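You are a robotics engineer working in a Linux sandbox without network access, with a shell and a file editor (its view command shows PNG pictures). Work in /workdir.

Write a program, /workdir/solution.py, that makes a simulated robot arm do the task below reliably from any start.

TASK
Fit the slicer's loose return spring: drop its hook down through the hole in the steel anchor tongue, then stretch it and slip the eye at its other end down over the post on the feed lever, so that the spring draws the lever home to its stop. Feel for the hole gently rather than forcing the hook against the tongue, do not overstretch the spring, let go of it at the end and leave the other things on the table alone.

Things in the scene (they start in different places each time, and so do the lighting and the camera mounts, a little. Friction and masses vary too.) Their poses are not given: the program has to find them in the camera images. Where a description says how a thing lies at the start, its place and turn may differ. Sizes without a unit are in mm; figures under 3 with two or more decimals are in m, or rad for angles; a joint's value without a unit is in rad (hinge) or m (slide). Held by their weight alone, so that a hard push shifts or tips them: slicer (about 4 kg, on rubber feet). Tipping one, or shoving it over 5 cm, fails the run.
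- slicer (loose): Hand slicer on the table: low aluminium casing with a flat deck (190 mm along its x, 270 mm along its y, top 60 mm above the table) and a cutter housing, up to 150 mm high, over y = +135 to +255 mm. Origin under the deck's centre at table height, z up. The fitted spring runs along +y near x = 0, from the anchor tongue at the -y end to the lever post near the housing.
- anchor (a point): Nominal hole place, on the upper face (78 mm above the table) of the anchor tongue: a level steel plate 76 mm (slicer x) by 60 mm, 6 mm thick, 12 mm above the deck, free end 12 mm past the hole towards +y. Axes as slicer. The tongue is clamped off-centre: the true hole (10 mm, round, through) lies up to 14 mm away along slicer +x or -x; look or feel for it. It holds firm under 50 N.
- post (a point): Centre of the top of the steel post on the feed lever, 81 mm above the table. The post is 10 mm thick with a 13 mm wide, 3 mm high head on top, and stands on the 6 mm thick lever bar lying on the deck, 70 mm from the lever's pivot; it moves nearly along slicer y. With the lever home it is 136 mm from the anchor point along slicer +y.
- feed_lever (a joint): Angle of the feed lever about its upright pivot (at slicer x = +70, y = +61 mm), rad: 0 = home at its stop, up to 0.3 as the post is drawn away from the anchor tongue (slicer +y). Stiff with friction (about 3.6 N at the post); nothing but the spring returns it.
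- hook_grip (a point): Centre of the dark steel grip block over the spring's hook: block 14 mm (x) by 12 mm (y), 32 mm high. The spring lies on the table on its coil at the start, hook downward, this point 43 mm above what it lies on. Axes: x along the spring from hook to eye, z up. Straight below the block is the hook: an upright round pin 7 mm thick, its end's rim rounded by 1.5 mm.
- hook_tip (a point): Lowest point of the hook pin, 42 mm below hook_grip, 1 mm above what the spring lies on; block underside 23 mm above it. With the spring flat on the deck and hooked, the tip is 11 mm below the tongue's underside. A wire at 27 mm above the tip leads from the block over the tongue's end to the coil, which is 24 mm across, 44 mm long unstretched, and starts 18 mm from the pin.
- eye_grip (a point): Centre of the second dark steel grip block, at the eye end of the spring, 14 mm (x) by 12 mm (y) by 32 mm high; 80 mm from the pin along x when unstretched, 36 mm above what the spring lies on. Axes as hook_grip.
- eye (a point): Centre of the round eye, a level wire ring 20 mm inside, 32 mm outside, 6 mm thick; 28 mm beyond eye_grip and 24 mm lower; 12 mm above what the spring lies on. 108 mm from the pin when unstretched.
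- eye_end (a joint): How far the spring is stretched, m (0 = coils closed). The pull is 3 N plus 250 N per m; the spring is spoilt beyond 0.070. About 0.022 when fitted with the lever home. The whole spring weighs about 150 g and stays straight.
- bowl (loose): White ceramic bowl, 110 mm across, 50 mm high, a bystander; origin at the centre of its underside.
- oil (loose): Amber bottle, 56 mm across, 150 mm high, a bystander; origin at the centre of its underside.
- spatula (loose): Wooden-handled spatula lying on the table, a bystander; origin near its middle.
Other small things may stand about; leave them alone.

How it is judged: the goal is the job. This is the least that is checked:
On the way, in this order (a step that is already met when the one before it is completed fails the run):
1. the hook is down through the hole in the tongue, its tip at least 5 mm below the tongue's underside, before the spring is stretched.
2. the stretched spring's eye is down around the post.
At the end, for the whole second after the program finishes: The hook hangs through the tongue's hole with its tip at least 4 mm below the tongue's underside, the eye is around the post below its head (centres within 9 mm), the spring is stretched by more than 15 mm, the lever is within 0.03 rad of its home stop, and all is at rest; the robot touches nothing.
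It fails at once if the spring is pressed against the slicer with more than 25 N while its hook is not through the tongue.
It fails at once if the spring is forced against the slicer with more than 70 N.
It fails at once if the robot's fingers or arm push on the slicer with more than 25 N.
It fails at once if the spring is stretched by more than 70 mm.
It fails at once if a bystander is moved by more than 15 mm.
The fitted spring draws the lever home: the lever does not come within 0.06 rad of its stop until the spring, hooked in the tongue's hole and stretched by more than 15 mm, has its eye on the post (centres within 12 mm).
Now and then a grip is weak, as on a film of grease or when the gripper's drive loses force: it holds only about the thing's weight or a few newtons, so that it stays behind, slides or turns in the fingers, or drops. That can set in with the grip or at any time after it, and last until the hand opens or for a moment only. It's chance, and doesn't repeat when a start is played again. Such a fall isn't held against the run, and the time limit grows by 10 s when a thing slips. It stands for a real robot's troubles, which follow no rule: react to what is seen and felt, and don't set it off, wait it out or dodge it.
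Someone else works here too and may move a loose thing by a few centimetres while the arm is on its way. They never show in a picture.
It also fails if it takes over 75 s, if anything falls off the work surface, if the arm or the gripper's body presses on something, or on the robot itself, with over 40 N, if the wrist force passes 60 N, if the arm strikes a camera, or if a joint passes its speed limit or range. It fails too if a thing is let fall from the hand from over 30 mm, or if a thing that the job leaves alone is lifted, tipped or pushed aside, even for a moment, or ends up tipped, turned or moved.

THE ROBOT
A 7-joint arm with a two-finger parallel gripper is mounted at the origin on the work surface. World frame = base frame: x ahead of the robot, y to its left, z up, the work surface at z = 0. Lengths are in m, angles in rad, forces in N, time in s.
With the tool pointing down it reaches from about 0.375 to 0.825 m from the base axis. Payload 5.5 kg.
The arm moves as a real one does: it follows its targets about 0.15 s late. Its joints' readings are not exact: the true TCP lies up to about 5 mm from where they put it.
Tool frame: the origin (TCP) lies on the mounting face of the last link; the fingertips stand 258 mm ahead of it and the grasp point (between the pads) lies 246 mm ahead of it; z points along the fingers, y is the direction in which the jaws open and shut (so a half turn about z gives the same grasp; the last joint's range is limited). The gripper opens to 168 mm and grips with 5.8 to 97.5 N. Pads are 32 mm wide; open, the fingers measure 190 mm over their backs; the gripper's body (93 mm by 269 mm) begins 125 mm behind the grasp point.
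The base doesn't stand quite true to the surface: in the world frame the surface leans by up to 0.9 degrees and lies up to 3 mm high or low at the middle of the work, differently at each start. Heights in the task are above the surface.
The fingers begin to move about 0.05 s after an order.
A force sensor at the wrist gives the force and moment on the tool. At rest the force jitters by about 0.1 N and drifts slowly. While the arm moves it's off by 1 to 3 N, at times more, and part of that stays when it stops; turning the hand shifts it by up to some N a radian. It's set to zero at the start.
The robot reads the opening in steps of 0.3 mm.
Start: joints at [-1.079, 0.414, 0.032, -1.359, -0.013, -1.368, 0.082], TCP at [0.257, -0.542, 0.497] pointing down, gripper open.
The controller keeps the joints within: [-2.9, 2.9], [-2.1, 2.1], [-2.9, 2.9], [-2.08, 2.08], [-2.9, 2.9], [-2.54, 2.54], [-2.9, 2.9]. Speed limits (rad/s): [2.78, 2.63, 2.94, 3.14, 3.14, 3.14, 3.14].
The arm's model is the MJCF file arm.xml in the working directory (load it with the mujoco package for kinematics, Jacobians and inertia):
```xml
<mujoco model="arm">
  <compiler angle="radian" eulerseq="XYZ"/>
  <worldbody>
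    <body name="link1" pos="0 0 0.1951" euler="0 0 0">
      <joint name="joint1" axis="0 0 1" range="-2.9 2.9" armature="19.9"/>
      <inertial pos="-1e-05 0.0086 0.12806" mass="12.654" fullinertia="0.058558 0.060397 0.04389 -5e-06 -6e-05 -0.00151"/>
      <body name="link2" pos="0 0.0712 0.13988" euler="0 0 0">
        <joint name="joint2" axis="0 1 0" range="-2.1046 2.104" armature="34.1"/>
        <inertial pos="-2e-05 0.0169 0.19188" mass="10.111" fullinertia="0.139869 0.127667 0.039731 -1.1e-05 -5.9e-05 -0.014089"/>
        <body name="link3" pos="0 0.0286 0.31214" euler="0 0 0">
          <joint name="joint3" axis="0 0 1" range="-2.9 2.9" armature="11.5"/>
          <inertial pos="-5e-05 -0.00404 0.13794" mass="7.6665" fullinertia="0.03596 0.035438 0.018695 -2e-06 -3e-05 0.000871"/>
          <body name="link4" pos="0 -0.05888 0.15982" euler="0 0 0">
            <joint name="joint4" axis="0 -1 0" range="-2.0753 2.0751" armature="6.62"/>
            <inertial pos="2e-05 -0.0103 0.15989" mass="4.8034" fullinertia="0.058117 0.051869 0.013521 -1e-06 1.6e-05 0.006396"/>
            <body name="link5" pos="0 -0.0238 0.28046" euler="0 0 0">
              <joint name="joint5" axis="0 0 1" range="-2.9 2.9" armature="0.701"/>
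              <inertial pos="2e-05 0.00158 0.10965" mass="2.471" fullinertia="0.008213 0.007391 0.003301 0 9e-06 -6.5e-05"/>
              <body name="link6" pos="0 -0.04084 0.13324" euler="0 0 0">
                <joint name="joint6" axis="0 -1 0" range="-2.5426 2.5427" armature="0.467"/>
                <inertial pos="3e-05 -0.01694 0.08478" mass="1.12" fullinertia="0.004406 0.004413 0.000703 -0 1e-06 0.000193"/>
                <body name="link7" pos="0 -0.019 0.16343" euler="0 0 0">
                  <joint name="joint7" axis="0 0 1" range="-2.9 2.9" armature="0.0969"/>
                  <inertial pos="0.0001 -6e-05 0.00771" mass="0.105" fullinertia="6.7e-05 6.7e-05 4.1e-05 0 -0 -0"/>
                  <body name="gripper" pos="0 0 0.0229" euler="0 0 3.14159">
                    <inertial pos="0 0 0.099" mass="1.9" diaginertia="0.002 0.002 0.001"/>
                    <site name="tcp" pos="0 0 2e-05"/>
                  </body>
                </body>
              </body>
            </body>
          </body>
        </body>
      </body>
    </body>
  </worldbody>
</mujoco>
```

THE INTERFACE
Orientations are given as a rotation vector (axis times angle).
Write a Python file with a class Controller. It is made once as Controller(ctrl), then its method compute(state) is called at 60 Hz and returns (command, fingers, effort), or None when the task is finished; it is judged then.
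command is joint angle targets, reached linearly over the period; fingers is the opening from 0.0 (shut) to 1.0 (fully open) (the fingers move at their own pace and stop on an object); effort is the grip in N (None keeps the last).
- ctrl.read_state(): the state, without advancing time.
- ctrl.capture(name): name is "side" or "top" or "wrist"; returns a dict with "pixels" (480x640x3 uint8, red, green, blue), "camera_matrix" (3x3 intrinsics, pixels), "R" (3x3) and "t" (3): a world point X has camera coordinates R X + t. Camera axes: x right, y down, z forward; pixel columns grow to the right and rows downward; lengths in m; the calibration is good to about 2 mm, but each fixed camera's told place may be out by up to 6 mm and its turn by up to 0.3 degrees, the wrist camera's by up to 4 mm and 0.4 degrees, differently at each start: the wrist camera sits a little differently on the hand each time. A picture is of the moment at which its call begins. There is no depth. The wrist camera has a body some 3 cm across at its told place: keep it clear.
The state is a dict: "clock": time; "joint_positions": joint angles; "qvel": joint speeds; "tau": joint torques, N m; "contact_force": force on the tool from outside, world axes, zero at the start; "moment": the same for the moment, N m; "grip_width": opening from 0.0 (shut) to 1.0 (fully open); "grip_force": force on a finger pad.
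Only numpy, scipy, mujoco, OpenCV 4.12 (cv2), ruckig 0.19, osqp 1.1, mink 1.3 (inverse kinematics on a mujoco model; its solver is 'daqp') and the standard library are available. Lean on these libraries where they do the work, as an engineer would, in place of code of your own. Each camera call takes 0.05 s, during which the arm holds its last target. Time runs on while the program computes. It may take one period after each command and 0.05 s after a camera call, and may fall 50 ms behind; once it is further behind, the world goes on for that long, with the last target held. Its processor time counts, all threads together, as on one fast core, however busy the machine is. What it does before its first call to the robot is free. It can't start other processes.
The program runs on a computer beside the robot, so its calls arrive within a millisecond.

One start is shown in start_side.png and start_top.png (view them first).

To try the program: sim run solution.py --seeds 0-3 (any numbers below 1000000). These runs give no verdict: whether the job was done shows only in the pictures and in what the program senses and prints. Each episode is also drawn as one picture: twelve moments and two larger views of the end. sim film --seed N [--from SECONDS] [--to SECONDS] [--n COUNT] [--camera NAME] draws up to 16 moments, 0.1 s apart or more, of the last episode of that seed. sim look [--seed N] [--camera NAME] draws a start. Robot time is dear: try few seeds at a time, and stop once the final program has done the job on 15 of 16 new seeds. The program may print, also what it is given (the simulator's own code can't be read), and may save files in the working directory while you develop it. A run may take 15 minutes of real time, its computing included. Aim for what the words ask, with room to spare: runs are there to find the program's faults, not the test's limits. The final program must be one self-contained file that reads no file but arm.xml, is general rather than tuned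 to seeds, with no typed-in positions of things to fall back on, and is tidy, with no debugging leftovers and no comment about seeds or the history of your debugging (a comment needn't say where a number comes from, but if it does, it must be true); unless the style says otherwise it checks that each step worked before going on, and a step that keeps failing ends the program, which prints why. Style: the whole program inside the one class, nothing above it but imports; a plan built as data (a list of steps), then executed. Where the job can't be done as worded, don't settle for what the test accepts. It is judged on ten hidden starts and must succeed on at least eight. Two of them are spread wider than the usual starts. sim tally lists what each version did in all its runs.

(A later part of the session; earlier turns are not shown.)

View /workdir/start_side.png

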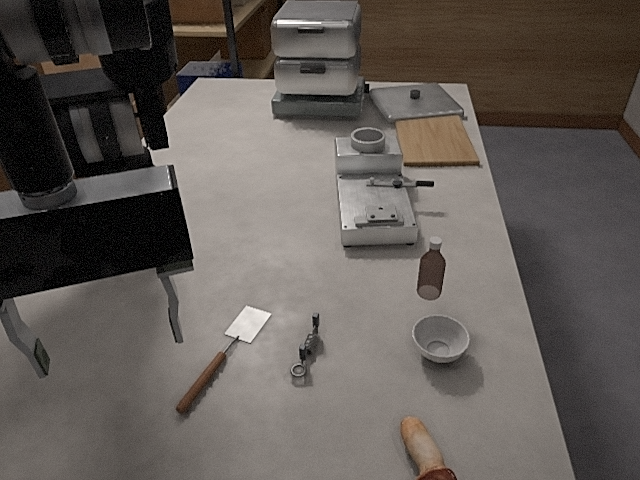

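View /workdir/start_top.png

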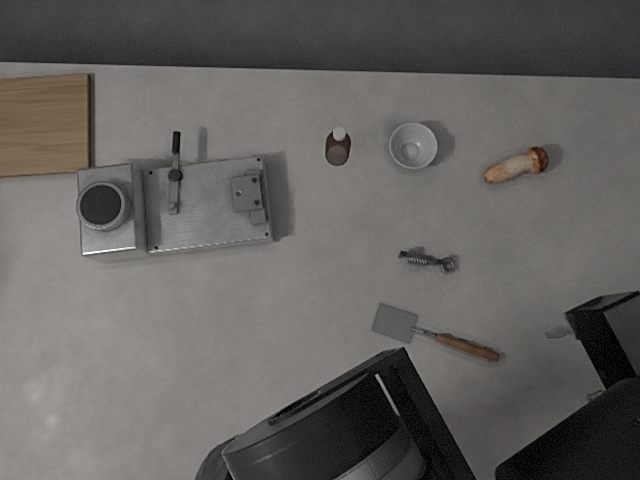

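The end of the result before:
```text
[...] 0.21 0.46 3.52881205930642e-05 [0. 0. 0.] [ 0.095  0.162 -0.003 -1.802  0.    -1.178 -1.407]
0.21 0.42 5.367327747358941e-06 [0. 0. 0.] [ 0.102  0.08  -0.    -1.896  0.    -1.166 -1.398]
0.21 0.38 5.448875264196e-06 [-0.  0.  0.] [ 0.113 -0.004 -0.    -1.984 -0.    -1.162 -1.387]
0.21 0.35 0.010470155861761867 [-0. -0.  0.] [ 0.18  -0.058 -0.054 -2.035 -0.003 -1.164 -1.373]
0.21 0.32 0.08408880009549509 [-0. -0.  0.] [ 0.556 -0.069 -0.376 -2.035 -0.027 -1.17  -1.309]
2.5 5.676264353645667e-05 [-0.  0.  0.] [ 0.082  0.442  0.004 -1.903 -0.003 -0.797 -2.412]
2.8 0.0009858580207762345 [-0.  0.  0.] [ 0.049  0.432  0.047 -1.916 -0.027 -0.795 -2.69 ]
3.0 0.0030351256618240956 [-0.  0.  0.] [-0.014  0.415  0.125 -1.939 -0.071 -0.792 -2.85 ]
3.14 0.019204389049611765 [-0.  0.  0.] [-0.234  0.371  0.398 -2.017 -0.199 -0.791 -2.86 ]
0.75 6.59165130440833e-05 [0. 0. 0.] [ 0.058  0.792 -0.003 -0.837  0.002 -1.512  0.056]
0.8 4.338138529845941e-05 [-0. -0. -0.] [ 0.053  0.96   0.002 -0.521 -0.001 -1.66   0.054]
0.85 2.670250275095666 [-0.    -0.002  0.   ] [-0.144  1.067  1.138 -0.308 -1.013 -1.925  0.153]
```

```bash
cd /workdir; python - <<'E'
s=open('solution.py').read()
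tail=s[s.index("    def spring_spots(self, view):"):]
head='''import cv2
import mink
import mujoco
import numpy as np
import ruckig
from scipy.spatial.transform import Rotation


class Controller:
    """Fits the slicer's return spring: hook into the tongue, then eye over the post.

    A pose is (x, y, z, yaw, pitch, roll); a thing's pose has a seventh figure for its sliding part
    (the spring's stretch, the tongue's offset). The hand's frame has its origin at the grasp point
    and z up the fingers, with the wrist camera on its +x side. The spring's origin is hook_grip.
    Things are found by matching edge models to the pictures. Steps are generators that yield once
    per control period.
    """

    class Failed(Exception):
        """A step did not work. `resume` is the step to go on with, if not the one the plan gives."""

        def __init__(self, why, resume=None):
            super().__init__(why)
            self.resume = resume

    DT = 1 / 60
    STROKE = 0.168
    GRASP_POINT = 0.246
    JAW_GAP = 0.036
    GRIP = 70.0
    TRAVEL_Z = 0.21
    RETRIES = 4

    # The spring, in its own frame, and its origin's height when it rests upright or on its side.
    HOOK_GRIP = np.zeros(3)
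    TIP = np.array([0, 0, -0.042])
    COIL = np.array([0.040, 0, -0.031])
    EYE_GRIP = np.array([0.080, 0, -0.007])
    EYE = np.array([0.108, 0, -0.031])
    UPRIGHT_Z = 0.043
    LYING_Z = 0.012

    # The slicer, in its own frame; the post is in the lever's frame.
    DECK_Z = 0.060
    ANCHOR = np.array([0, -0.075, 0.078])
    PIVOT = np.array([0.070, 0.061, 0])
    POST = np.array([-0.070, 0, 0.081])

    # The least match score that counts as having seen a thing.
    SEEN = 0.45

    def __init__(self, ctrl):
        cv2.setNumThreads(1)
        self.rng = np.random.default_rng(0)
        self.build_models()
        self.arm = mujoco.MjModel.from_xml_path("arm.xml")
        self.arm_data = mujoco.MjData(self.arm)
        self.config = mink.Configuration(self.arm)
        self.reach = mink.FrameTask("tcp", "site", position_cost=1.0, orientation_cost=0.5)
        self.posture = mink.PostureTask(self.arm, cost=[0, 0, 0.004, 0, 0, 0, 0.004])
        self.limits = [mink.ConfigurationLimit(self.arm, min_distance_from_limits=0.04),
                       mink.VelocityLimit(self.arm, {f"joint{i}": 2.2 for i in range(1, 8)})]

        self.ctrl = ctrl
        self.state = ctrl.read_state()
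        self.config.update(self.state["joint_positions"])
        self.target = self.pose_of(self.hand())
        self.home = self.target.copy()
        self.gap = self.STROKE
        self.forces = [self.state["contact_force"]]

        self.mount = np.eye(4)  # correction of the wrist camera's place on the hand
        self.spots = []         # poses at which to look for the spring
        self.spring = None      # its pose while it rests
        self.side = 0           # +1 or -1 if it rests rolled onto that side
        self.held = None        # its pose in the hand's frame while it is gripped
        self.block = None       # the grip block it is held by
        self.slicer = self.hole = self.lever = None
        self.slack = self.bearing = self.eye_start = None

        # Each entry: a step, and the step to go on with if it fails.
        self.plan = [
            (self.calibrate_camera, self.calibrate_camera),
            (self.survey, self.survey),
            (self.find_spring, self.survey),
            (self.grasp_hook, self.let_go),
            (self.lift_spring, self.let_go),
            (self.find_slicer, self.find_slicer),
            (self.find_hole, self.find_slicer),
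            (self.insert_hook, self.find_slicer),
            (self.release_hook, self.let_go),
            (self.check_hooked, self.let_go),
            (self.grasp_eye, self.let_go),
            (self.stretch_spring, self.relax_spring),
            (self.lower_eye, self.relax_spring),
            (self.release_eye, self.let_go),
            (self.check_result, self.find_spring),
        ]
        # Steps taken only after a mishap. Each entry: a step, the step after it, the step if it fails.
        self.remedies = [
            (self.let_go, self.find_spring, self.let_go),
            (self.set_down, self.find_spring, self.set_down),
            (self.relax_spring, self.find_spring, self.let_go),
            (self.pick_up_lying, self.stand_up, self.let_go),
            (self.stand_up, self.find_spring, self.stand_up),
        ]
        self.run = self.execute()

    def compute(self, state):
        self.state = state
        self.forces = self.forces[-11:] + [state["contact_force"]]
        try:
            next(self.run)
        except StopIteration:
            return None
        return self.config.q, self.gap / self.STROKE, self.GRIP

    def execute(self):
        """Work through the plan. A step may return another step to go on with."""
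        following = [step for step, _ in self.plan[1:]] + [None]
        routes = {step: (after, back) for (step, back), after in zip(self.plan, following)}
        routes.update({step: (after, back) for step, after, back in self.remedies})
        failures = dict.fromkeys(routes, 0)
        step = self.plan[0][0]
        while step:
            after, back = routes[step]
            try:
                step = (yield from step()) or after
            except self.Failed as failure:
                failures[step] += 1
                print(f"{self.state['clock']:.1f} s, {step.__name__}: {failure}")
                if failures[step] > self.RETRIES:
                    print(f"Giving up: {step.__name__} keeps failing.")
                    return
                step = failure.resume or back
        print(f"{self.state['clock']:.1f} s: the spring is fitted and the lever is home.")

    # ---- The plan's steps

    def calibrate_camera(self):
        """Find how the wrist camera really sits on the hand, from where it sees the open pads."""
        yield
        y = 500 * self.width()
        pads = np.vstack([self.line((-14.4, y, -10.5), (14.4, y, -10.5), 20, dark=1),
                          self.line((-14.4, y, 32), (-14.4, y, -10.5), 20, dark=1),
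                          self.line((14.4, -y, -10.5), (-14.4, -y, -10.5), 20, dark=1),
                          self.line((-14.4, -y, -10.5), (-14.4, -y, 32), 20, dark=1)])
        view = self.from_hand(self.look())
        pose, score = max((self.fit(pads, view, np.zeros(7), [0.003, 0.003, 0.003, 0.006, 0, 0, 0])
                           for _ in range(2)), key=lambda found: found[1])
        self.note("pads", pose, score)
        if score < self.SEEN:
            raise self.Failed("the wrist camera does not see the pads")
        self.mount = self.frame(pose)

    def survey(self):
        """Find the slicer, and likely places for the spring, in the top picture."""
        if np.linalg.norm(self.target[:3] - self.home[:3]) > 0.01:
            yield from self.travel(self.home)
        view = self.look("top")
        pose, score = self.search(self.slicer_model, self.hub_mark, view, (0.6, 0), (0.35, 0.6), 0)
        self.note("top slicer", pose, score)
        if score < self.SEEN:
            raise self.Failed("the slicer is not in the top picture")
        self.slicer = pose
        found = []
        for place, likeness in self.spring_spots(view):
            pose, score = self.search(*self.shapes[0], view, place, 0.04, self.UPRIGHT_Z)
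            pose[:2] += place - self.at(pose, (0.055, 0, 0))[:2]
            found.append((likeness + score, pose))
        found.sort(key=lambda spot: -spot[0])
        self.spots = [pose for _, pose in found[:3]]
        self.spots.insert(1, self.over_slicer((0, -0.06, 0)))
        self.note("spots", self.spots[0], [f[0] for f in found])

    def find_spring(self):
        """Look closely at each likely place until the spring is seen, however it rests."""
        self.gap = self.JAW_GAP
        while self.spots:
            spot = self.spots.pop(0)
            height = self.TRAVEL_Z if self.spring is None else self.TRAVEL_Z + 0.05
            yield from self.travel([*self.at(spot, (-0.03, 0, 0))[:2], height, spot[3], 0, 0])
            pose, score, side = self.recognise_spring(self.look(), self.at(spot, self.COIL)[:2])
            self.note("found", pose, score, side)
            if score > self.SEEN:
                self.spring, self.side = pose, side
                if side:
                    return self.pick_up_lying
                return self.check_hooked if self.near_anchor() else None
        raise self.Failed("the spring is not where it was expected")

    def grasp_hook(self):
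        def grip():
            pitch = self.spring[4] if abs(self.spring[4]) > 0.1 else 0
            return np.r_[self.spring[:4], pitch, 0]

        yield from self.approach(grip)
        yield from self.close_on(self.HOOK_GRIP)

    def lift_spring(self):
        yield from self.move(self.raised(self.TRAVEL_Z - self.target[2]))
        self.check_hook_grip(self.look())

    def find_slicer(self):
        yield from self.travel(self.over_slicer((0.04, -0.12, self.TRAVEL_Z)))
        view = self.look()
        self.check_hook_grip(view)
        self.locate_slicer(view)

    def find_hole(self):
        """Look straight down through the hole, past the side of the held spring."""
        yield from self.move(self.over_slicer((self.slicer[6] + 0.034, -0.135, 0.105 + self.hang())))
        view = self.look()
        self.check_hook_grip(view)
        self.refit_slicer(view)
        pose, score = self.fit(self.in_sight(self.tongue_model, view, self.slicer), view, self.slicer,
                               [0.001, 0.001, 0, 0, 0, 0, 0])
        self.note("tongue", pose, score)
        if score < self.SEEN:
            raise self.Failed("the hole is not to be seen")
        self.hole = self.anchor(pose)

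    def insert_hook(self):
        """Dab the hook into the hole. If it is stopped, follow the rim's push or try the places around."""
        toward = self.at(self.slicer, self.PIVOT + self.POST + [0, 0.015, 0]) - self.hole
        heading = np.arctan2(toward[1], toward[0])

        def hand_for(xy, depth):
            return self.hand_for_spring([*xy, self.hole[2] - depth - self.TIP[2], heading, 0, 0])

        def tip_depth():
            return self.hole[2] - self.held_point(self.TIP)[2]

        around = [radius * np.array([np.cos(a), np.sin(a)]) for radius, first in ((0.003, 0), (0.0055, np.pi / 6))
                  for a in first + np.arange(6) * np.pi / 3]
        xy = self.hole[:2]
        yield from self.move(hand_for(xy, -0.014))
        view = self.look()
        self.check_hook_grip(view)
        self.refit_slicer(view)
        if np.linalg.norm((self.anchor(self.slicer) - self.hole)[:2]) > 0.004:
            raise self.Failed("the slicer has moved")
        yield from self.move(hand_for(xy, -0.004), speed=0.03)
        rest = yield from self.resting_force()
        for _ in range(16):
            push = yield from self.press(hand_for(xy, 0.004), rest, 0.005, 2.0)
            if push is None:
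                push = yield from self.press(hand_for(xy, 0.0165), rest, 0.008, 2.5)
            self.note("dab", xy - self.hole[:2], tip_depth(), push, self.force() - rest)
            if tip_depth() > 0.013:
                self.look_at_held(self.look())
                if tip_depth() > 0.011:
                    return
                break
            clear = tip_depth() - 0.0015
            yield from self.move(hand_for(xy, clear), speed=0.03, settle=False)
            sideways = np.linalg.norm(push[:2])
            if sideways > 0.4 * push[2] or clear > 0.003:
                xy = xy + 0.001 * push[:2] / sideways
            elif around:
                xy = self.hole[:2] + around.pop(0)
            else:
                break
            yield from self.move(hand_for(xy, clear), speed=0.03)
        yield from self.move(self.raised(0.035), speed=0.1)
        raise self.Failed("the hook did not go down through the hole")

    def release_hook(self):
        yield from self.open_hand()

    def check_hooked(self):
        yield from self.hover([*self.spring[:3], self.spring[3], 0, 0])
        view = self.look()
        self.refit_spring(view)
        self.refit_slicer(view)
        if self.hole is None or np.linalg.norm(self.anchor(self.slicer) - self.hole) > 0.004:
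            self.hole = self.anchor(self.slicer)
        if not self.hooked():
            raise self.Failed("the hook is not down in the hole", self.grasp_hook)

    def grasp_eye(self):
        def grip():
            return np.r_[self.at(self.spring, self.EYE_GRIP), self.spring[3], 0, 0]

        yield from self.hover(grip())
        view = self.look()
        self.locate_lever(view)
        self.refit_spring(view, hooked=True)
        yield from self.move(grip(), speed=0.08, guard=12)
        self.refit_spring(self.look(), hooked=True)
        yield from self.move(grip(), speed=0.05)
        self.slack = yield from self.resting_force()
        yield from self.close_on(self.EYE_GRIP)
        self.eye_start = self.held_point(self.EYE)
        self.bearing = self.aim(self.eye_start).T @ self.frame(self.target)[:3, :3]

    def stretch_spring(self):
        """Tip the spring up about its hook until the eye clears the post, and draw the eye out over it."""
        over = self.post() + [0, 0, 0.008]
        if np.linalg.norm(over - self.hole) - self.EYE[0] > 0.062:
            raise self.Failed("reaching the post would overstretch the spring")
        yield from self.move(self.hand_for_eye([*self.eye_start[:2], over[2]]), speed=0.05, settle=False)
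        for _ in range(3):
            yield from self.move(self.hand_for_eye(over), speed=0.05)
            self.check_eye_grip()
            miss = self.held_point(self.EYE) - over
            self.note("miss", miss)
            if np.linalg.norm(miss[:2]) < 0.0012 and abs(miss[2]) < 0.003:
                return
        raise self.Failed("the eye keeps shifting in the fingers")

    def lower_eye(self):
        rest = yield from self.resting_force()
        push = yield from self.press(self.hand_for_eye(self.post() - [0, 0, 0.008]), rest, 0.010, 5.0)
        yield from self.settle()
        self.check_eye_grip()
        self.note("lowered", self.held_point(self.EYE) - self.post(), push, self.force() - rest)
        if self.held_point(self.EYE)[2] > self.post()[2] - 0.005:
            raise self.Failed("the eye did not go down past the post's head")

    def release_eye(self):
        """Give way to the spring so that it does not snap back, and leave the last of the way to it."""
        post = self.post(0.08)
        toward = (post - self.hole) / np.linalg.norm(post - self.hole)
        eye = post - 0.005 * toward
        eye[2] = self.held_point(self.EYE)[2]
        yield from self.move(self.hand_for_eye(eye), speed=0.03)
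        self.note("eased", self.force() - self.slack)
        yield from self.open_hand()

    def check_result(self):
        yield from self.travel(self.over_slicer((0, -0.06, self.TRAVEL_Z)))
        self.spots = [self.over_slicer((0, -0.06, 0))]
        view = self.look()
        self.locate_slicer(view)
        self.locate_lever(view)
        self.hole = self.anchor(self.slicer)
        toward = self.post() - self.hole
        guess = [*self.hole[:2], self.hole[2] - 0.017 - self.TIP[2], np.arctan2(toward[1], toward[0]), 0, 0,
                 np.linalg.norm(toward[:2]) - 0.0065 - self.EYE[0]]
        self.spring, score = self.fit(self.shapes[0][0], view, guess, [0.002, 0.002, 0.002, 0.02, 0.02, 0.04, 0.003])
        eye = self.at(self.spring, self.EYE + [self.spring[6], 0, 0]) - self.post()
        self.note("result", self.spring, score, eye, self.lever_angle())
        on_post = np.linalg.norm(eye[:2]) < 0.009 and eye[2] < -0.003
        if score < self.SEEN or not (self.hooked() and on_post and self.spring[6] > 0.015):
            raise self.Failed("the spring is not stretched between the tongue and the post")
        if self.lever_angle() > 0.03:
            raise self.Failed("the lever is not home", self.check_result)

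    # ---- Remedies

    def let_go(self):
        """Open a hand that is empty, or whose spring is resting, and look for the spring from there."""
        by_eye = self.held is not None and self.block is self.EYE_GRIP
        yield from self.open_hand()
        self.spots = [np.r_[self.spring[:4], 0, 0]]
        return self.check_result if by_eye else None

    def set_down(self):
        """Put a spring that sits badly in the fingers down level on the deck, to be gripped afresh."""
        if self.block is self.EYE_GRIP:
            yield from self.move(self.raised(0.04), speed=0.05, guard=12)
        else:
            yield from self.travel(self.over_slicer((0.04, -0.12, self.clear_height())))
            self.locate_slicer(self.look())
        yield from self.place(self.over_slicer((-0.05, -0.035, self.DECK_Z + self.UPRIGHT_Z)), 0.02)

    def relax_spring(self):
        """Take the eye back to where it was picked up, and let go of it."""
        height = self.post()[2] + 0.008
        for eye in ([*self.held_point(self.EYE)[:2], height], [*self.eye_start[:2], height],
                    self.eye_start + [0, 0, 0.003]):
            yield from self.move(self.hand_for_eye(eye), speed=0.03, settle=False, guard=12)
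        yield from self.open_hand()
        self.spots = [self.spring]

    def pick_up_lying(self):
        """Grip a spring that lies on its side by the narrow faces of its hook block."""
        yield from self.approach(lambda: self.lying_grip(0) + [0, 0, 0.008, 0, 0, 0])
        yield from self.touch_and_close(self.lying_grip(0))

    def stand_up(self):
        """Lay the spring on the deck, grip it with the hand leaning one way and lean the hand the other way."""
        yield from self.travel(self.over_slicer((0, -0.12, self.TRAVEL_Z)))
        self.locate_slicer(self.look())
        radial = np.clip(np.arctan2(self.slicer[1], self.slicer[0]) - self.slicer[3], -0.3, 0.3)
        heading = self.slicer[3] + radial + (0 if self.side > 0 else np.pi)
        coil = self.at(self.slicer, (0, 0.01, self.DECK_Z + self.LYING_Z))

        def rolled(angle):
            pose = np.array([0, 0, 0, heading, 0, self.side * angle, 0])
            pose[:3] = coil - self.at(pose, self.COIL) + [0, 0, self.LYING_Z * (np.sin(angle) + np.cos(angle) - 1)]
            return pose

        yield from self.place(rolled(np.pi / 2), 0.01)
        self.spring[3:6] = heading, 0, 0
        self.refit_spring(self.look())
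        leaning = self.lying_grip(-0.6)
        yield from self.move(leaning + [0, 0, 0.04, 0, 0, 0], settle=False)
        yield from self.move(leaning + [0, 0, 0.008, 0, 0, 0], speed=0.06, guard=10)
        yield from self.touch_and_close(leaning)
        yield from self.move(self.raised(0.02), speed=0.1, settle=False)
        yield from self.place(rolled(0.2), 0.01)
        self.spots = [rolled(0)]

    # ---- Gripping and placing

    def hover(self, grip):
        """Go to just above a grip: straight there if it is close by, else over the top of everything."""
        above = np.array(grip) + [0, 0, 0.055, 0, 0, 0]
        if np.linalg.norm(above[:2] - self.target[:2]) > 0.1 or self.target[2] > above[2] + 0.02:
            yield from self.travel([*above[:2], self.TRAVEL_Z - 0.02, *above[3:]], settle=False)
        yield from self.move(above, speed=0.25)

    def approach(self, grip):
        """Come down to a grip, looking again on the way in case the spring has been moved."""
        for _ in range(3):
            yield from self.hover(grip())
            self.refit_spring(self.look())
            if np.linalg.norm(grip()[:2] - self.target[:2]) < 0.004:
                break
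        yield from self.move(grip(), speed=0.08, guard=12)
        self.refit_spring(self.look())
        if np.linalg.norm(grip()[:2] - self.target[:2]) > 0.008:
            raise self.Failed("the spring has moved")
        yield from self.move(grip(), speed=0.05)

    def lying_grip(self, lean):
        """The hand's pose across the outer part of a lying spring's hook block, its fingertips at the surface."""
        height = 0.012 * np.cos(lean) + 0.016 * abs(np.sin(lean)) - self.LYING_Z
        return np.r_[self.at(self.spring, (0, -0.006 * self.side, height)),
                     self.spring[3] + self.side * np.pi / 2, lean, 0]

    def touch_and_close(self, grip):
        """Feel for the surface with the fingertips, back off a little and grip the lying spring."""
        rest = yield from self.resting_force()
        yield from self.press(grip - [0, 0, 0.003, 0, 0, 0], rest, 0.006, 2.0)
        yield from self.move(self.raised(0.002), speed=0.03)
        self.spring[5] += self.side * np.pi / 2
        yield from self.close_on(self.HOOK_GRIP)

    def close_on(self, block):
        self.gap = 0.0
        yield from self.wait(0.5)
        if not self.holding():
            raise self.Failed(f"the fingers closed to {1000 * self.width():.1f} mm, not on the block", self.let_go)
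        if self.state["grip_force"] < 0.6 * self.GRIP:
            raise self.Failed(f"the grip is only {self.state['grip_force']:.0f} N", self.let_go)
        self.held = np.r_[self.pose_of(np.linalg.inv(self.hand()) @ self.frame(self.spring)), 0]
        self.block = block

    def place(self, pose, margin):
        """Lower the held spring to a pose until it touches, let go and withdraw."""
        hand = self.hand_for_spring(pose)
        hand[4] = np.clip(hand[4], -1.0, 1.0)
        above = hand + [0, 0, margin, 0, 0, 0]
        yield from self.move([*above[:2], max(self.target[2], above[2]), *above[3:]], settle=False)
        yield from self.move(above, speed=0.15, guard=12)
        rest = yield from self.resting_force()
        yield from self.press(hand - [0, 0, margin, 0, 0, 0], rest, 0.010, 2.0)
        yield from self.open_hand()
        yield from self.move(self.raised(0.055), speed=0.15)
        self.spots = [self.spring]

    def open_hand(self):
        """Open the fingers, taking the spring to be where it was last held."""
        if self.held is not None:
            self.spring = np.r_[self.pose_of(self.hand() @ self.frame(self.held)), 0]
        self.held, self.gap = None, self.JAW_GAP
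        yield from self.wait(0.4)

    def holding(self):
        return 0.010 < self.width() < 0.018

    def check_hook_grip(self, view):
        self.look_at_held(view)
        if abs(self.held[4]) > 0.2 or np.linalg.norm(self.held[:3]) > 0.010:
            raise self.Failed("the spring has turned or slid in the fingers", self.set_down)

    def check_eye_grip(self):
        """Make sure that the eye end is still well held and that the spring pulls as it should."""
        self.look_at_held(self.look())
        toward = self.held_point(self.EYE) - self.hole
        length = np.linalg.norm(toward)
        pull, due = (self.slack - self.force()) @ toward / length, 3 + 250 * (length - self.EYE[0])
        self.note("pull", pull, due)
        if pull < 0.3 * due and due > 8:
            raise self.Failed(f"the spring pulls with {pull:.1f} N instead of {due:.1f} N", self.set_down)
        if abs(self.held[4]) > 0.1 or np.linalg.norm(self.at(self.held, self.EYE_GRIP)) > 0.010:
            raise self.Failed("the eye end has turned or slid in the fingers")

    # ---- Geometry of the job

    def held_point(self, point):
        return (self.hand() @ self.frame(self.held) @ [*point, 1])[:3]

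    def hang(self):
        """How far the held spring reaches below the grasp point."""
        return -min(self.at(self.held, self.TIP)[2], self.at(self.held, self.EYE + [0.016, 0, -0.003])[2])

    def clear_height(self):
        return self.TRAVEL_Z + (0 if self.held is None else max(self.hang() - self.UPRIGHT_Z, 0))

    def hand_for_spring(self, pose):
        return self.pose_of(self.frame(pose) @ np.linalg.inv(self.frame(self.held)))

    def aim(self, eye):
        """The turn that points x from the middle of the hole at the eye."""
        d = eye - self.hole + [0, 0, 0.003]
        return self.frame([0, 0, 0, np.arctan2(d[1], d[0]), -np.arctan2(d[2], np.hypot(*d[:2])), 0])[:3, :3]

    def hand_for_eye(self, eye):
        """The hand's pose that puts the eye there while the hook stays down in the hole."""
        hand = np.eye(4)
        hand[:3, :3] = self.aim(np.asarray(eye)) @ self.bearing
        hand[:3, 3] = eye - hand[:3, :3] @ self.at(self.held, self.EYE)
        return self.pose_of(hand)

    def anchor(self, slicer):
        return self.at(slicer, self.ANCHOR + [slicer[6], 0, 0])

    def near_anchor(self):
        return np.linalg.norm((self.at(self.spring, self.TIP) - self.anchor(self.slicer))[:2]) < 0.025

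    def hooked(self):
        off = self.at(self.spring, self.TIP) - self.hole
        self.note("tip", off)
        return np.linalg.norm(off[:2]) < 0.005 and off[2] < -0.011

    def lever_angle(self):
        return self.slicer[3] - self.lever[3]

    def post(self, angle=None):
        """The post's top as last seen, or as it will be at the given lever angle."""
        pose = self.lever.copy()
        if angle is not None:
            pose[3] = self.slicer[3] - angle
        return self.at(pose, self.POST)

    def over_slicer(self, point):
        """A level pose at a point of the slicer, heading the way the fitted spring runs."""
        return np.r_[self.at(self.slicer, point), self.slicer[3] + np.pi / 2, 0, 0]

    # ---- Seeing the things

    def locate_slicer(self, view):
        """Find the slicer within some centimetres of where it was, and the tongue's offset on it."""
        pose, _ = max((self.search(self.slicer_model, mark, view, self.at(self.slicer, mark[1])[:2], 0.07,
                                   self.slicer[2]) for mark in (self.hub_mark, self.screw_mark)),
                      key=lambda found: found[1])
        poses = np.tile(pose, (41, 1))
        poses[:, 6] = np.linspace(-0.016, 0.016, 41)
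        self.refit_slicer(view, poses[self.match(self.tongue_model, view, poses).argmax()])

    def refit_slicer(self, view, guess=None):
        guess = self.slicer if guess is None else guess
        model = self.in_sight(np.vstack([self.slicer_model, self.tongue_model]), view, guess)
        pose, score = self.fit(model, view, guess, [0.002, 0.002, 0.002, 0.008, 0.005, 0.005, 0.001])
        self.note("slicer", pose, score)
        if score < self.SEEN:
            raise self.Failed("the slicer is not where it was expected")
        self.slicer = pose

    def locate_lever(self, view):
        poses = np.tile([*self.at(self.slicer, self.PIVOT), *self.slicer[3:6], 0], (80, 1))
        poses[:, 3] -= np.linspace(-0.03, 0.33, 80)
        guess = poses[self.match(self.lever_model, view, poses).argmax()]
        pose, score = self.fit(self.in_sight(self.lever_model, view, guess), view, guess,
                               [0.0015, 0.0015, 0, 0.015, 0, 0, 0])
        self.note("lever", pose, score, self.slicer[3] - pose[3], pose[:3] - guess[:3])
        if score < self.SEEN:
            raise self.Failed("the lever is not where it was expected")
        self.lever = pose

    def recognise_spring(self, view, place):
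        """The best pose, score and side among the ways the spring can rest near a place."""
        rests = [(0, self.UPRIGHT_Z, 0), (1, self.LYING_Z, 0), (-1, self.LYING_Z, 0)]
        on_deck = [(side, self.DECK_Z + z, pitch) for side, z, pitch in rests + [(0, self.UPRIGHT_Z + 0.015, 0.27)]]
        if self.on_slicer(place, 0):
            rests = on_deck + rests
        elif self.on_slicer(place, 0.15):
            rests += on_deck
        best = (None, -1, 0)
        for side, z, pitch in rests:
            model, mark = self.shapes[side]
            pose, _ = self.search(model, mark, view, place, 0.17, self.slicer[2] + z, pitch)
            pose, score = self.fit(model, view, pose, [0.002, 0.002, 0.006, 0.02, 0.05, 0.05, 0])
            self.note("  rest", pose, score, side)
            if score > best[1]:
                best = (pose, score, side)
            if score > 0.65 and not side:
                break
        return best

    def refit_spring(self, view, hooked=False):
        """Update the resting spring's pose. Unless it is hooked, it may have been moved."""
        model, mark = self.shapes[self.side]
        if hooked:
            found = [self.fit(self.in_sight(model, view, self.spring), view, self.spring,
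                              [0.001, 0.0005, 0.001, 0.01, 0.005, 0.015, 0])]
        else:
            moved, _ = self.search(model, mark, view, self.at(self.spring, mark[1])[:2], 0.05, self.spring[2])
            found = [self.fit(model, view, guess, [0.002, 0.002, 0.002, 0.02, 0.015, 0.02, 0])
                     for guess in (self.spring, moved)]
        pose, score = max(found, key=lambda f: f[1])
        self.note("spring", pose, score)
        if score < self.SEEN:
            raise self.Failed("the spring is not where it was expected", self.let_go)
        self.spring = pose

    def look_at_held(self, view):
        """Update where the spring sits in the hand: a weak grip may have let it slide or turn."""
        by_hook = self.block is self.HOOK_GRIP
        model = (self.hook_held_model if by_hook else self.eye_held_model).copy()
        model[:, :3] -= self.block
        view, last = self.from_hand(view), np.r_[self.at(self.held, self.block), self.held[3:]]
        spread = np.array([0.0015, 0.0007, 0.001, 0.015, 0.01, 0.01, 0])
        pose, score = self.fit(model, view, last, spread)
        x, z, pitch = np.meshgrid(np.arange(-0.02, 0.0201, 0.001), np.arange(-0.024, 0.0101, 0.004),
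                                  np.arange(-0.4, 1.4 if by_hook else 0.4, 0.04))
        poses = np.tile(last, (x.size, 1))
        poses[:, 0], poses[:, 2], poses[:, 4] = x.ravel(), z.ravel(), pitch.ravel()
        for guess in poses[np.argsort(-self.match(model, view, poses))[:2]]:
            other, other_score = self.fit(model, view, guess, spread * [1, 1, 3, 2, 3, 2, 0])
            if other_score > score + 0.1:
                pose, score = other, other_score
        self.note("held", pose, score)
        if score > self.SEEN:
            self.held = np.r_[self.at(pose, -self.block), pose[3:]]
        elif by_hook:
            self.held = np.array([0, 0, -0.012, 0, 1.05, 0, 0])  # hanging with its weight under the grip
            raise self.Failed("the spring has swung down out of sight", self.set_down)
        else:
            raise self.Failed("the eye is not to be seen in front of the fingers")

'''
open('solution.py','w').write(head+tail)
import sys; sys.path.insert(0,'dev')
from ed import *
a=tail.index("        self.eye_model = np.vstack"); b=tail.index("        hub = self.circle(0, 0, 67")
sub(tail[a:b],'''        eye_block, hook_block = self.box(73, 87, -6, 6, 5, 7, slide=x, dark=1), self.box(-7, 7, -6, 6, 12, 8, dark=1)
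        upright = np.vstack([ring, eye_block, coil, hook_block])
        # The pads hide the sides of the block that is held.
        self.hook_held_model = np.vstack([ring, eye_block, coil, self.ends(-7, 7, -5, 3, 12, 10, dark=1)])
        self.eye_held_model = np.vstack([ring, self.ends(73, 87, -5, 3, 5, 10, dark=1)])

        # On its side, in a level frame at hook_grip; the other side is the mirror image.
        lying = np.vstack([self.box(-7, 7, -13, 19, 4, 9, dark=1), self.box(73, 87, -6, 26, 4, 9, dark=1),
                           turns + np.float32([0, 0.031, 0.031, *[0] * 7]),
                           self.sides(19, 61, 19.5, 42.5, 0, 8, dark=0.4),
                           self.sides(98, 118, 28, 34, 12, 8), self.ends(-3.5, 3.5, 22, 40, 0, 5)])
        mirrored = lying * np.float32([1, -1, 1, -1, 1, 1, 1, 1, 1, 1])

        # A mark, to start a search from, is a dark round spot and its place on the model.
        spot = self.circle(0, 0, 0, 7, 12, dark=1)
        self.shapes = {0: (upright, (spot, np.array([0.080, 0, 0.005]))),
                       1: (lying, (spot, np.array([0.080, 0.001, 0.004]))),
                       -1: (mirrored, (spot, np.array([0.080, -0.001, 0.004])))}

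''',
'''
        # Marks to start a search from: a dark round spot and its place on the model.
        self.block_mark = self.circle(0, 0, 0, 7, 12, dark=1), np.array([0.080, 0, 0.005])
''','',
"    def pose_of(matrix, _=None):","    def pose_of(matrix):",
"view, centre, reach, z):","view, centre, reach, z, pitch=0):",
'"""The best level pose at height z:','"""The best pose at height z:',
"        spot_model, offset = mark\n","        spot_model, offset = mark[0], self.at([0, 0, 0, 0, pitch, 0], mark[1])\n",
"""swing[:, :3], swing[:, 3] = -Rotation.from_euler("z", yaws[:, None]).apply(offset), yaws
""","""swing[:, :3], swing[:, 3], swing[:, 4] = -Rotation.from_euler("z", yaws[:, None]).apply(offset), yaws, pitch
""",
"0.33 < np.hypot(*s[0]) < 0.87 and not","0.3 < np.hypot(*s[0]) < 0.82 and s[0][1] < 0.45 and not")
method('in_sight','''
    def in_sight(self, model, view, pose):
        """The model's points that are in the wrist picture and not behind the hand or what it holds."""
        u, v = (a[0] for a in self.project(model, view, np.array([pose]))[:2])
        tips = self.from_hand(view)["P"] @ [[1, 0, 0], [0, 1, 0], [0, 0, -0.01], [0, 0, 1]]
        x, y, w = np.linalg.solve(tips, [u, v, np.ones_like(u)])
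        x, aside = x / w, abs(y / w) - self.width() / 2
        hidden = (x < -0.028) | ((x < 0.017) & (aside > -0.002) & (aside < 0.04))
        if self.held is not None:
            hidden |= (x < 0.125) & (aside < 0.008)
        seen = (u > 3) & (u < 636) & (v > 3) & ~hidden
        if seen.sum() < 25:
            raise self.Failed("too little of the thing is in the picture")
        return model[seen]
''')
method('move','''
    def move(self, goal, speed=0.4, settle=True, guard=None):
        """Move straight to the goal. Stop if the upward force changes by more than guard."""
        start = self.force(10)
        for pose in self.path(goal, speed):
            self.command(pose)
            yield from self.tick()
            if guard and abs(self.force()[2] - start[2]) > guard:
                self.command(np.r_[self.hand()[:3, 3], pose[3:]])
                raise self.Failed("the hand met something")
        if settle:
            yield from self.settle()
''')
method('travel','''
    def travel(self, goal, settle=True):
        """Rise to a height that clears everything on the table, then move to the goal."""
        rise = self.clear_height() - self.target[2]
        if rise > 0.025:
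            yield from self.move(self.raised(rise), settle=False)
        yield from self.move(goal, settle=settle)
''')
method('press','''
    def press(self, goal, rest, speed, limit):
        """Creep down to the goal. If pushed back by more than limit, stop there and return the force met."""
        poses = list(self.path(goal, speed))
        for pose in poses + poses[-1:] * 9:
            self.command(pose)
            yield from self.tick()
            if self.force(2)[2] - rest[2] > limit:
                self.command(np.r_[pose[:2], self.hand()[2, 3], pose[3:]])
                yield from self.wait(0.08)
                return self.force(6) - rest
        return None
''')
method('pose_now','''
    def tick(self):
        """Let one period pass, and notice if the spring leaves the fingers."""
        yield
        if self.held is not None and self.width() < 0.008:
            raise self.Failed("the spring has slipped out of the fingers", self.let_go)
''')
sub('''< 0.012:
                return
            yield
''','''< 0.012:
                return
            yield from self.tick()
''','''self.DT)):
            yield

''','''self.DT)):
            yield from self.tick()

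''')
E
cat > dev/once.py <<'E'
    RETRIES=0
E
cat > dev/t5.py <<'E'
from off import *
C.note=lambda *a: print(a[0],a[1]*1000,*a[2:])
sh,_=load('2016868'); C.slicer=np.array([.508,.17,.002,-.078,0,0,0]); import time; t=time.time()
print(C.recognise_spring(view(sh[14]),np.array([.52,-.21])),time.time()-t)
print(C.recognise_spring(view(sh[8]),np.array([.52,-.21])))
E
python dev/t5.py; bash dev/go.sh 3-4
```

```text
  rest [ 480.97 -246.02   45.6   581.61   -6.9     7.89    0.  ] 0.26332736015319824 0
  rest [ 491.82 -258.09   13.95  506.84   23.58   39.45    0.  ] 0.9068254232406616 1
  rest [  564.63  -223.4      9.87 -2603.3     -4.21    10.32     0.  ] 0.514621913433075 -1
(array([ 0.49, -0.26,  0.01,  0.51,  0.02,  0.04,  0.  ]), 0.9068254232406616, 1) 0.9775204658508301
  rest [ 480.14 -235.82   39.34  531.36    7.61   19.41    0.  ] 0.81911301612854 0
(array([ 0.48, -0.24,  0.04,  0.53,  0.01,  0.02,  0.  ]), 0.81911301612854, 0)
seed 3: stopped at 75.00 s: out of time (75.0 s, 4.52 s of it while the program computed)
  peaks (forces smoothed over 0.04 s; joint_speed as a share of its limit): {'wrist_N': 12.47, 'joint_speed': 0.39}; upsets: ['spring was moved 25 mm at 1.6 s']
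  printed:
    0.0 pads [ 0.7 -0.6  0.   1.4  0.   0.   0. ] 1.6397
    0.1 top slicer [417.3  96.4  -0.3  50.9   0.    0.    0. ] 1.3216
    0.1 spots [ 0.4 -0.2  0.   0.4  0.   0.   0. ] [1.  0.9 0.6 0.5]
    2.5   rest [ 349.  -210.8   33.9  391.1  -35.3    8.2    0. ] 0.8505 0.0000
    2.5 found [ 349.  -210.8   33.9  391.1  -35.3    8.2    0. ] 0.8505 0.0000
    4.5 spring [ 349.2 -211.5   32.4  391.1  -34.3    6.4    0. ] 0.8856
    5.8 spring [ 349.2 -211.6   34.9  389.4  -25.6    7.1    0. ] 0.9064
    7.1 s, grasp_hook: the grip is only 10 N
    9.3   rest [ 348.6 -211.8   34.4  393.5  -31.     4.5    0. ] 0.7646 0.0000
    9.3 found [ 348.6 -211.8   34.4  393.5  -31.     4.5    0. ] 0.7646 0.0000
    11.4 spring [ 349.1 -212.    34.9  392.5  -26.3    5.2    0. ] 0.9194
    12.7 spring [ 349.3 -212.2   34.6  390.7  -26.     6.4    0. ] 0.8960
    15.0 held [  0.3  -0.3   0.1   1.2 -25.3   7.4   0. ] 1.0386
    16.7 held [  0.4   0.1  -0.1  -5.3 -25.5   1.9   0. ] 1.0580
    16.7 slicer [414.8 101.8  -3.7  40.    1.7  -0.2 -11.5] 1.2508
    18.2 held [  0.4   0.3  -0.1  -7.8 -25.6   2.1   0. ] 1.0344
    18.2 slicer [415.1 102.1  -3.2  40.4   2.8   0.8 -11.4] 1.2871
    18.2 tongue [415.1 102.1  -3.2  40.4   2.8   0.8 -11.4] 1.2121
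    19.3 held [  0.4   0.3  -0.1  -7.4 -25.5   1.9   0. ] 1.0403
    19.3 slicer [414.9 101.8  -3.9  40.   -5.4   3.2 -10.9] 0.8941
    23.9 dab [0. 0.] 0.0165 - [0.1 0.3 0.1]
    23.9 held [  0.4   0.2  -0.   -7.1 -25.4   2.    0. ] 0.9058
    25.4 spring [ 406.7   25.6   97.7 1544.7   -9.3   -2.     0. ] 0.8943
    25.4 slicer [414.7 101.8  -3.9  41.7  -3.8   2.1  -9.5] 0.6940
    25.4 tip [ -0.2  -0.7 -19. ]
    26.6 lever [ 481.7  165.    -3.5 -116.1   -3.8    2.1    0. ] 0.9916 0.1578 [-0.3 -0.7  0. ]
    26.6 spring [ 406.    25.2   97.2 1544.7  -10.6  -11.1    0. ] 0.7805
    27.8 spring [ 406.2   25.1   97.4 1544.3  -12.7   -8.8    0. ] 0.7845
    30.6 held [-0.4 -0.3 -1.3 -0.7 -3.9 -3.3  0. ] 0.8222
    30.6 pull 11.9496 12.1289
    30.6 miss [-3.5 -2.  -2.4]
    31.0 held [-0.5 -0.5 -1.8  3.8 -7.1 -1.7  0. ] 0.8390
    31.0 pull 11.7162 12.1602
    31.0 miss [-3.3 -1.9 -2.4]
    31.3 held [ -0.6  -0.6  -2.1   5.1 -10.5   2.    0. ] 0.8368
    31.3 pull 11.7857 12.1864
    31.3 miss [-3.1 -1.8 -2.2]
    31.3 s, stretch_spring: the eye keeps shifting in the fingers
    35.8   rest [ 406.    25.1   93.7 1582.1  -27.5  -16.1    0. ] 0.8355 0.0000
    35.8 found [ 406.    25.1   93.7 1582.1  -27.5  -16.1    0. ] 0.8355 0.0000
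    37.6 spring [ 406.3   25.4   96.7 1583.5  -10.8  -10.8    0. ] 0.9132
    37.6 slicer [414.4 101.9  -3.5  43.1  -0.6   0.3 -10.1] 0.7067
    37.6 tip [ -0.2  -0.8 -20. ]
    38.8 lever [ 481.   165.    -3.5 -117.9   -0.6    0.3    0. ] 1.0006 0.1611 [-0.8 -0.9  0. ]
    38.8 spring [ 405.3   24.7   96.4 1580.9   -8.9  -13.3    0. ] 0.7917
    39.9 spring [ 405.3   24.6   96.9 1576.8  -11.8   -4.8    0. ] 0.7974
    42.9 held [-0.5 -0.3 -0.7 -3.7 -8.5  1.3  0. ] 0.8239
    42.9 pull 11.9783 12.1367
    42.9 miss [-2.3 -2.3 -1.4]
    43.2 held [ -0.7  -0.3  -1.2  -5.8 -13.3   4.5   0. ] 0.8478
    43.2 pull 11.8054 12.1995
    43.2 miss [-2.1 -2.1 -1.5]
    43.5 held [ -0.8  -0.5  -1.6  -5.2 -18.    8.3   0. ] 0.8485
    43.5 pull 12.0274 12.2370
    43.5 miss [-1.9 -1.9 -1.4]
    43.5 s, stretch_spring: the eye keeps shifting in the fingers
    48.0   rest [ 405.7   25.8   96.2 1630.1  -15.7  -17.3    0. ] 0.8202 0.0000
    48.0 found [ 405.7   25.8   96.2 1630.1  -15.7  -17.3    0. ] 0.8202 0.0000
    49.8 spring [ 405.9   25.8   95.9 1630.8  -17.9  -11.6    0. ] 0.9047
    49.8 slicer [414.3 101.8  -3.6  41.9   2.1   2.4 -10.5] 0.6709
    49.8 tip [ -0.6  -0.1 -20.9]
    50.9 lever [ 480.5  165.2   -3.7 -118.5    2.1    2.4    0. ] 0.9963 0.1604 [-1.2 -0.5  0. ]
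    50.9 spring [ 405.1   25.2   95.6 1628.7  -14.8  -14.5    0. ] 0.7860
    52.1 spring [ 405.2   25.1   95.4 1625.7  -15.8   -8.5    0. ] 0.7905
    55.0 held [ -0.1  -0.5  -1.    2.4 -17.3  -7.4   0. ] 0.8246
    55.0 pull 12.4886 12.2109
    55.0 miss [-0.7 -2.1 -1.3]
    55.3 held [ -0.2  -0.7  -1.5   7.9 -22.6  -7.6   0. ] 0.8313
    55.3 pull 12.4087 12.3314
    55.3 miss [-0.1 -1.6 -0.8]
    55.7 held [ -0.3  -0.8  -1.8  10.4 -25.6  -7.2   0. ] 0.8269
    55.7 pull 12.3546 12.4148
    55.7 miss [ 0.1 -1.3 -0.6]
    55.7 s, stretch_spring: the eye keeps shifting in the fingers
    60.1   rest [ 406.5   24.6   94.4 1686.7  -23.4  -15.5    0. ] 0.8174 0.0000
    60.1 found [ 406.5   24.6   94.4 1686.7  -23.4  -15.5    0. ] 0.8174 0.0000
    61.8 spring [ 406.8   24.8   97.2 1688.1   -8.5  -10.4    0. ] 0.9151
    61.8 slicer [414.2 101.7  -3.2  41.9   5.3   0.4 -10. ] 0.6984
    61.8 tip [  0.2  -1.5 -19.5]
    63.0 lever [ 480.9  164.9   -3.6 -115.6    5.3    0.4    0. ] 0.9653 0.1575 [-0.7 -0.7  0. ]
    63.0 spring [ 406.    24.2   97.  1686.1   -4.1  -13.7    0. ] 0.8077
    64.1 spring [ 406.1   24.1   97.  1684.2   -8.1   -7.9    0. ] 0.8113
    67.0 held [ 0.2 -0.4 -1.5 -0.8 -5.2 -3.3  0. ] 0.7799
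    67.0 pull 11.6286 11.8303
    67.0 miss [-1.8 -3.2 -2.3]
    67.4 held [  0.   -0.5  -2.1  -1.2 -10.6  -1.5   0. ] 0.7808
    67.4 pull 11.5888 11.9336
    67.4 miss [-1.1 -2.8 -1.6]
    67.8 held [ -0.1  -0.6  -2.4   0.9 -12.4   1.1   0. ] 0.7757
    67.8 pull 11.5801 11.9354
    67.8 miss [-0.8 -2.8 -1.6]
    67.8 s, stretch_spring: the eye keeps shifting in the fingers
    data/r_2095294.pkl
    72.3   rest [ 405.1   25.5   91.8 1706.8  -31.4  -11.     0. ] 0.8217 0.0000
    72.3 found [ 405.1   25.5   91.8 1706.8  -31.4  -11.     0. ] 0.8217 0.0000
    74.0 spring [ 405.3   25.6   97.  1709.6   -9.3  -12.     0. ] 0.9156
    74.0 slicer [414.2 101.8  -3.4  42.8   5.6   1.6 -11.5] 0.7741
    74.0 tip [ -1.2  -0.6 -19.8]
seed 4: ran (28.88 s, 2.52 s of it while the program computed)
  peaks (forces smoothed over 0.04 s; joint_speed as a share of its limit): {'wrist_N': 12.44, 'joint_speed': 0.35}
  printed:
    0.0 pads [ 1.7 -0.9 -4.7  3.8  0.   0.   0. ] 1.6496
    0.1 top slicer [ 498.2   99.2   -2.5 -256.6    0.     0.     0. ] 1.3018
    0.1 spots [ 0.5 -0.2  0.   0.9  0.   0.   0. ] [1.1 0.7 0.7 0.6]
    2.8   rest [ 496.4 -194.4   40.6  906.4    7.1    2.8    0. ] 0.8423 0.0000
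    2.8 found [ 496.4 -194.4   40.6  906.4    7.1    2.8    0. ] 0.8423 0.0000
    4.5 spring [ 496.5 -194.3   42.6  904.9    8.4    5.7    0. ] 0.9519
    5.7 spring [ 496.6 -194.4   43.1  904.5    6.3    9.1    0. ] 0.8591
    7.9 held [-0.3 -0.1  0.6 -0.8  5.4  4.5  0. ] 1.0124
    9.2 held [-0.3 -0.1  0.7  0.3  4.7  5.   0. ] 1.0335
    9.2 slicer [ 496.3   99.     4.  -251.7    0.1    0.2    3.4] 1.3013
    10.5 held [-0.3  0.1  0.6 -1.6  4.5  6.8  0. ] 1.0244
    10.5 slicer [ 496.5   99.1    3.5 -251.9    1.1    0.9    3.5] 1.3165
    10.5 tongue [ 496.5   99.1    3.5 -251.9    1.1    0.9    3.5] 1.2531
    11.6 held [-0.2 -0.1  0.6  0.4  3.9  5.7  0. ] 1.0323
    11.6 slicer [ 495.9   98.2    2.8 -259.3   -0.5   -1.5    3.2] 0.8924
    16.2 dab [0. 0.] 0.0165 - [-0.2 -0.  -0.3]
    16.2 held [-0.3 -0.3  1.7  3.5  8.5  4.8  0. ] 0.8476
    17.6 spring [ 480.9   25.4  102.7 1298.5    6.1   12.7    0. ] 0.8579
    17.6 slicer [ 495.8   98.     2.8 -254.9    3.4   -4.7    2.2] 0.7931
    17.6 tip [ -0.9  -0.2 -20.7]
    18.8 lever [ 579.   139.1    2.2 -407.5    3.4   -4.7    0. ] 0.9847 0.1526 [ 0.  -0.3  0. ]
    18.8 spring [ 480.5   24.6  103.  1301.     6.5   16.6    0. ] 0.9041
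    19.9 spring [ 481.2   24.6  102.  1305.3    5.8   20.2    0. ] 0.5817
    22.7 held [-0.4 -0.2 -0.9  7.5 15.2 19.9  0. ] 0.7609
    22.7 pull 12.5869 12.3700
    22.7 miss [-0.6 -0.3 -1.4]
    24.4 held [-0.4 -0.4 -0.9 11.4 14.4 20.5  0. ] 0.6955
    24.4 pull 12.0673 12.2140
    24.4 lowered [-0.5 -0.8 -8.2] - [0.5 0.5 0.5]
    25.1 eased [-0.8 -6.2 -1.6]
    27.3 slicer [ 495.4   97.7    2.7 -258.4    5.2   -6.2    5.5] 0.9468
    27.3 lever [ 579.6  138.6    2.  -251.6    5.2   -6.2    0. ] 0.9907 -0.0068 [ 0.9 -0.2  0. ]
    27.3 result [ 481.4   26.6  103.8 1337.7   16.8   22.6   21. ] 0.6860 [ -1.9  -4.7 -12.7] -0.0068
    27.3 tip [ -1.8   2.  -19.4]
    27.3 s: the spring is fitted and the lever is home.
    data/r_2089766.pkl
seed 3 drawn, picture: /workdir/pics/film_14_3.png
seed 4 drawn, picture: /workdir/pics/film_14_4.png
2 run
```

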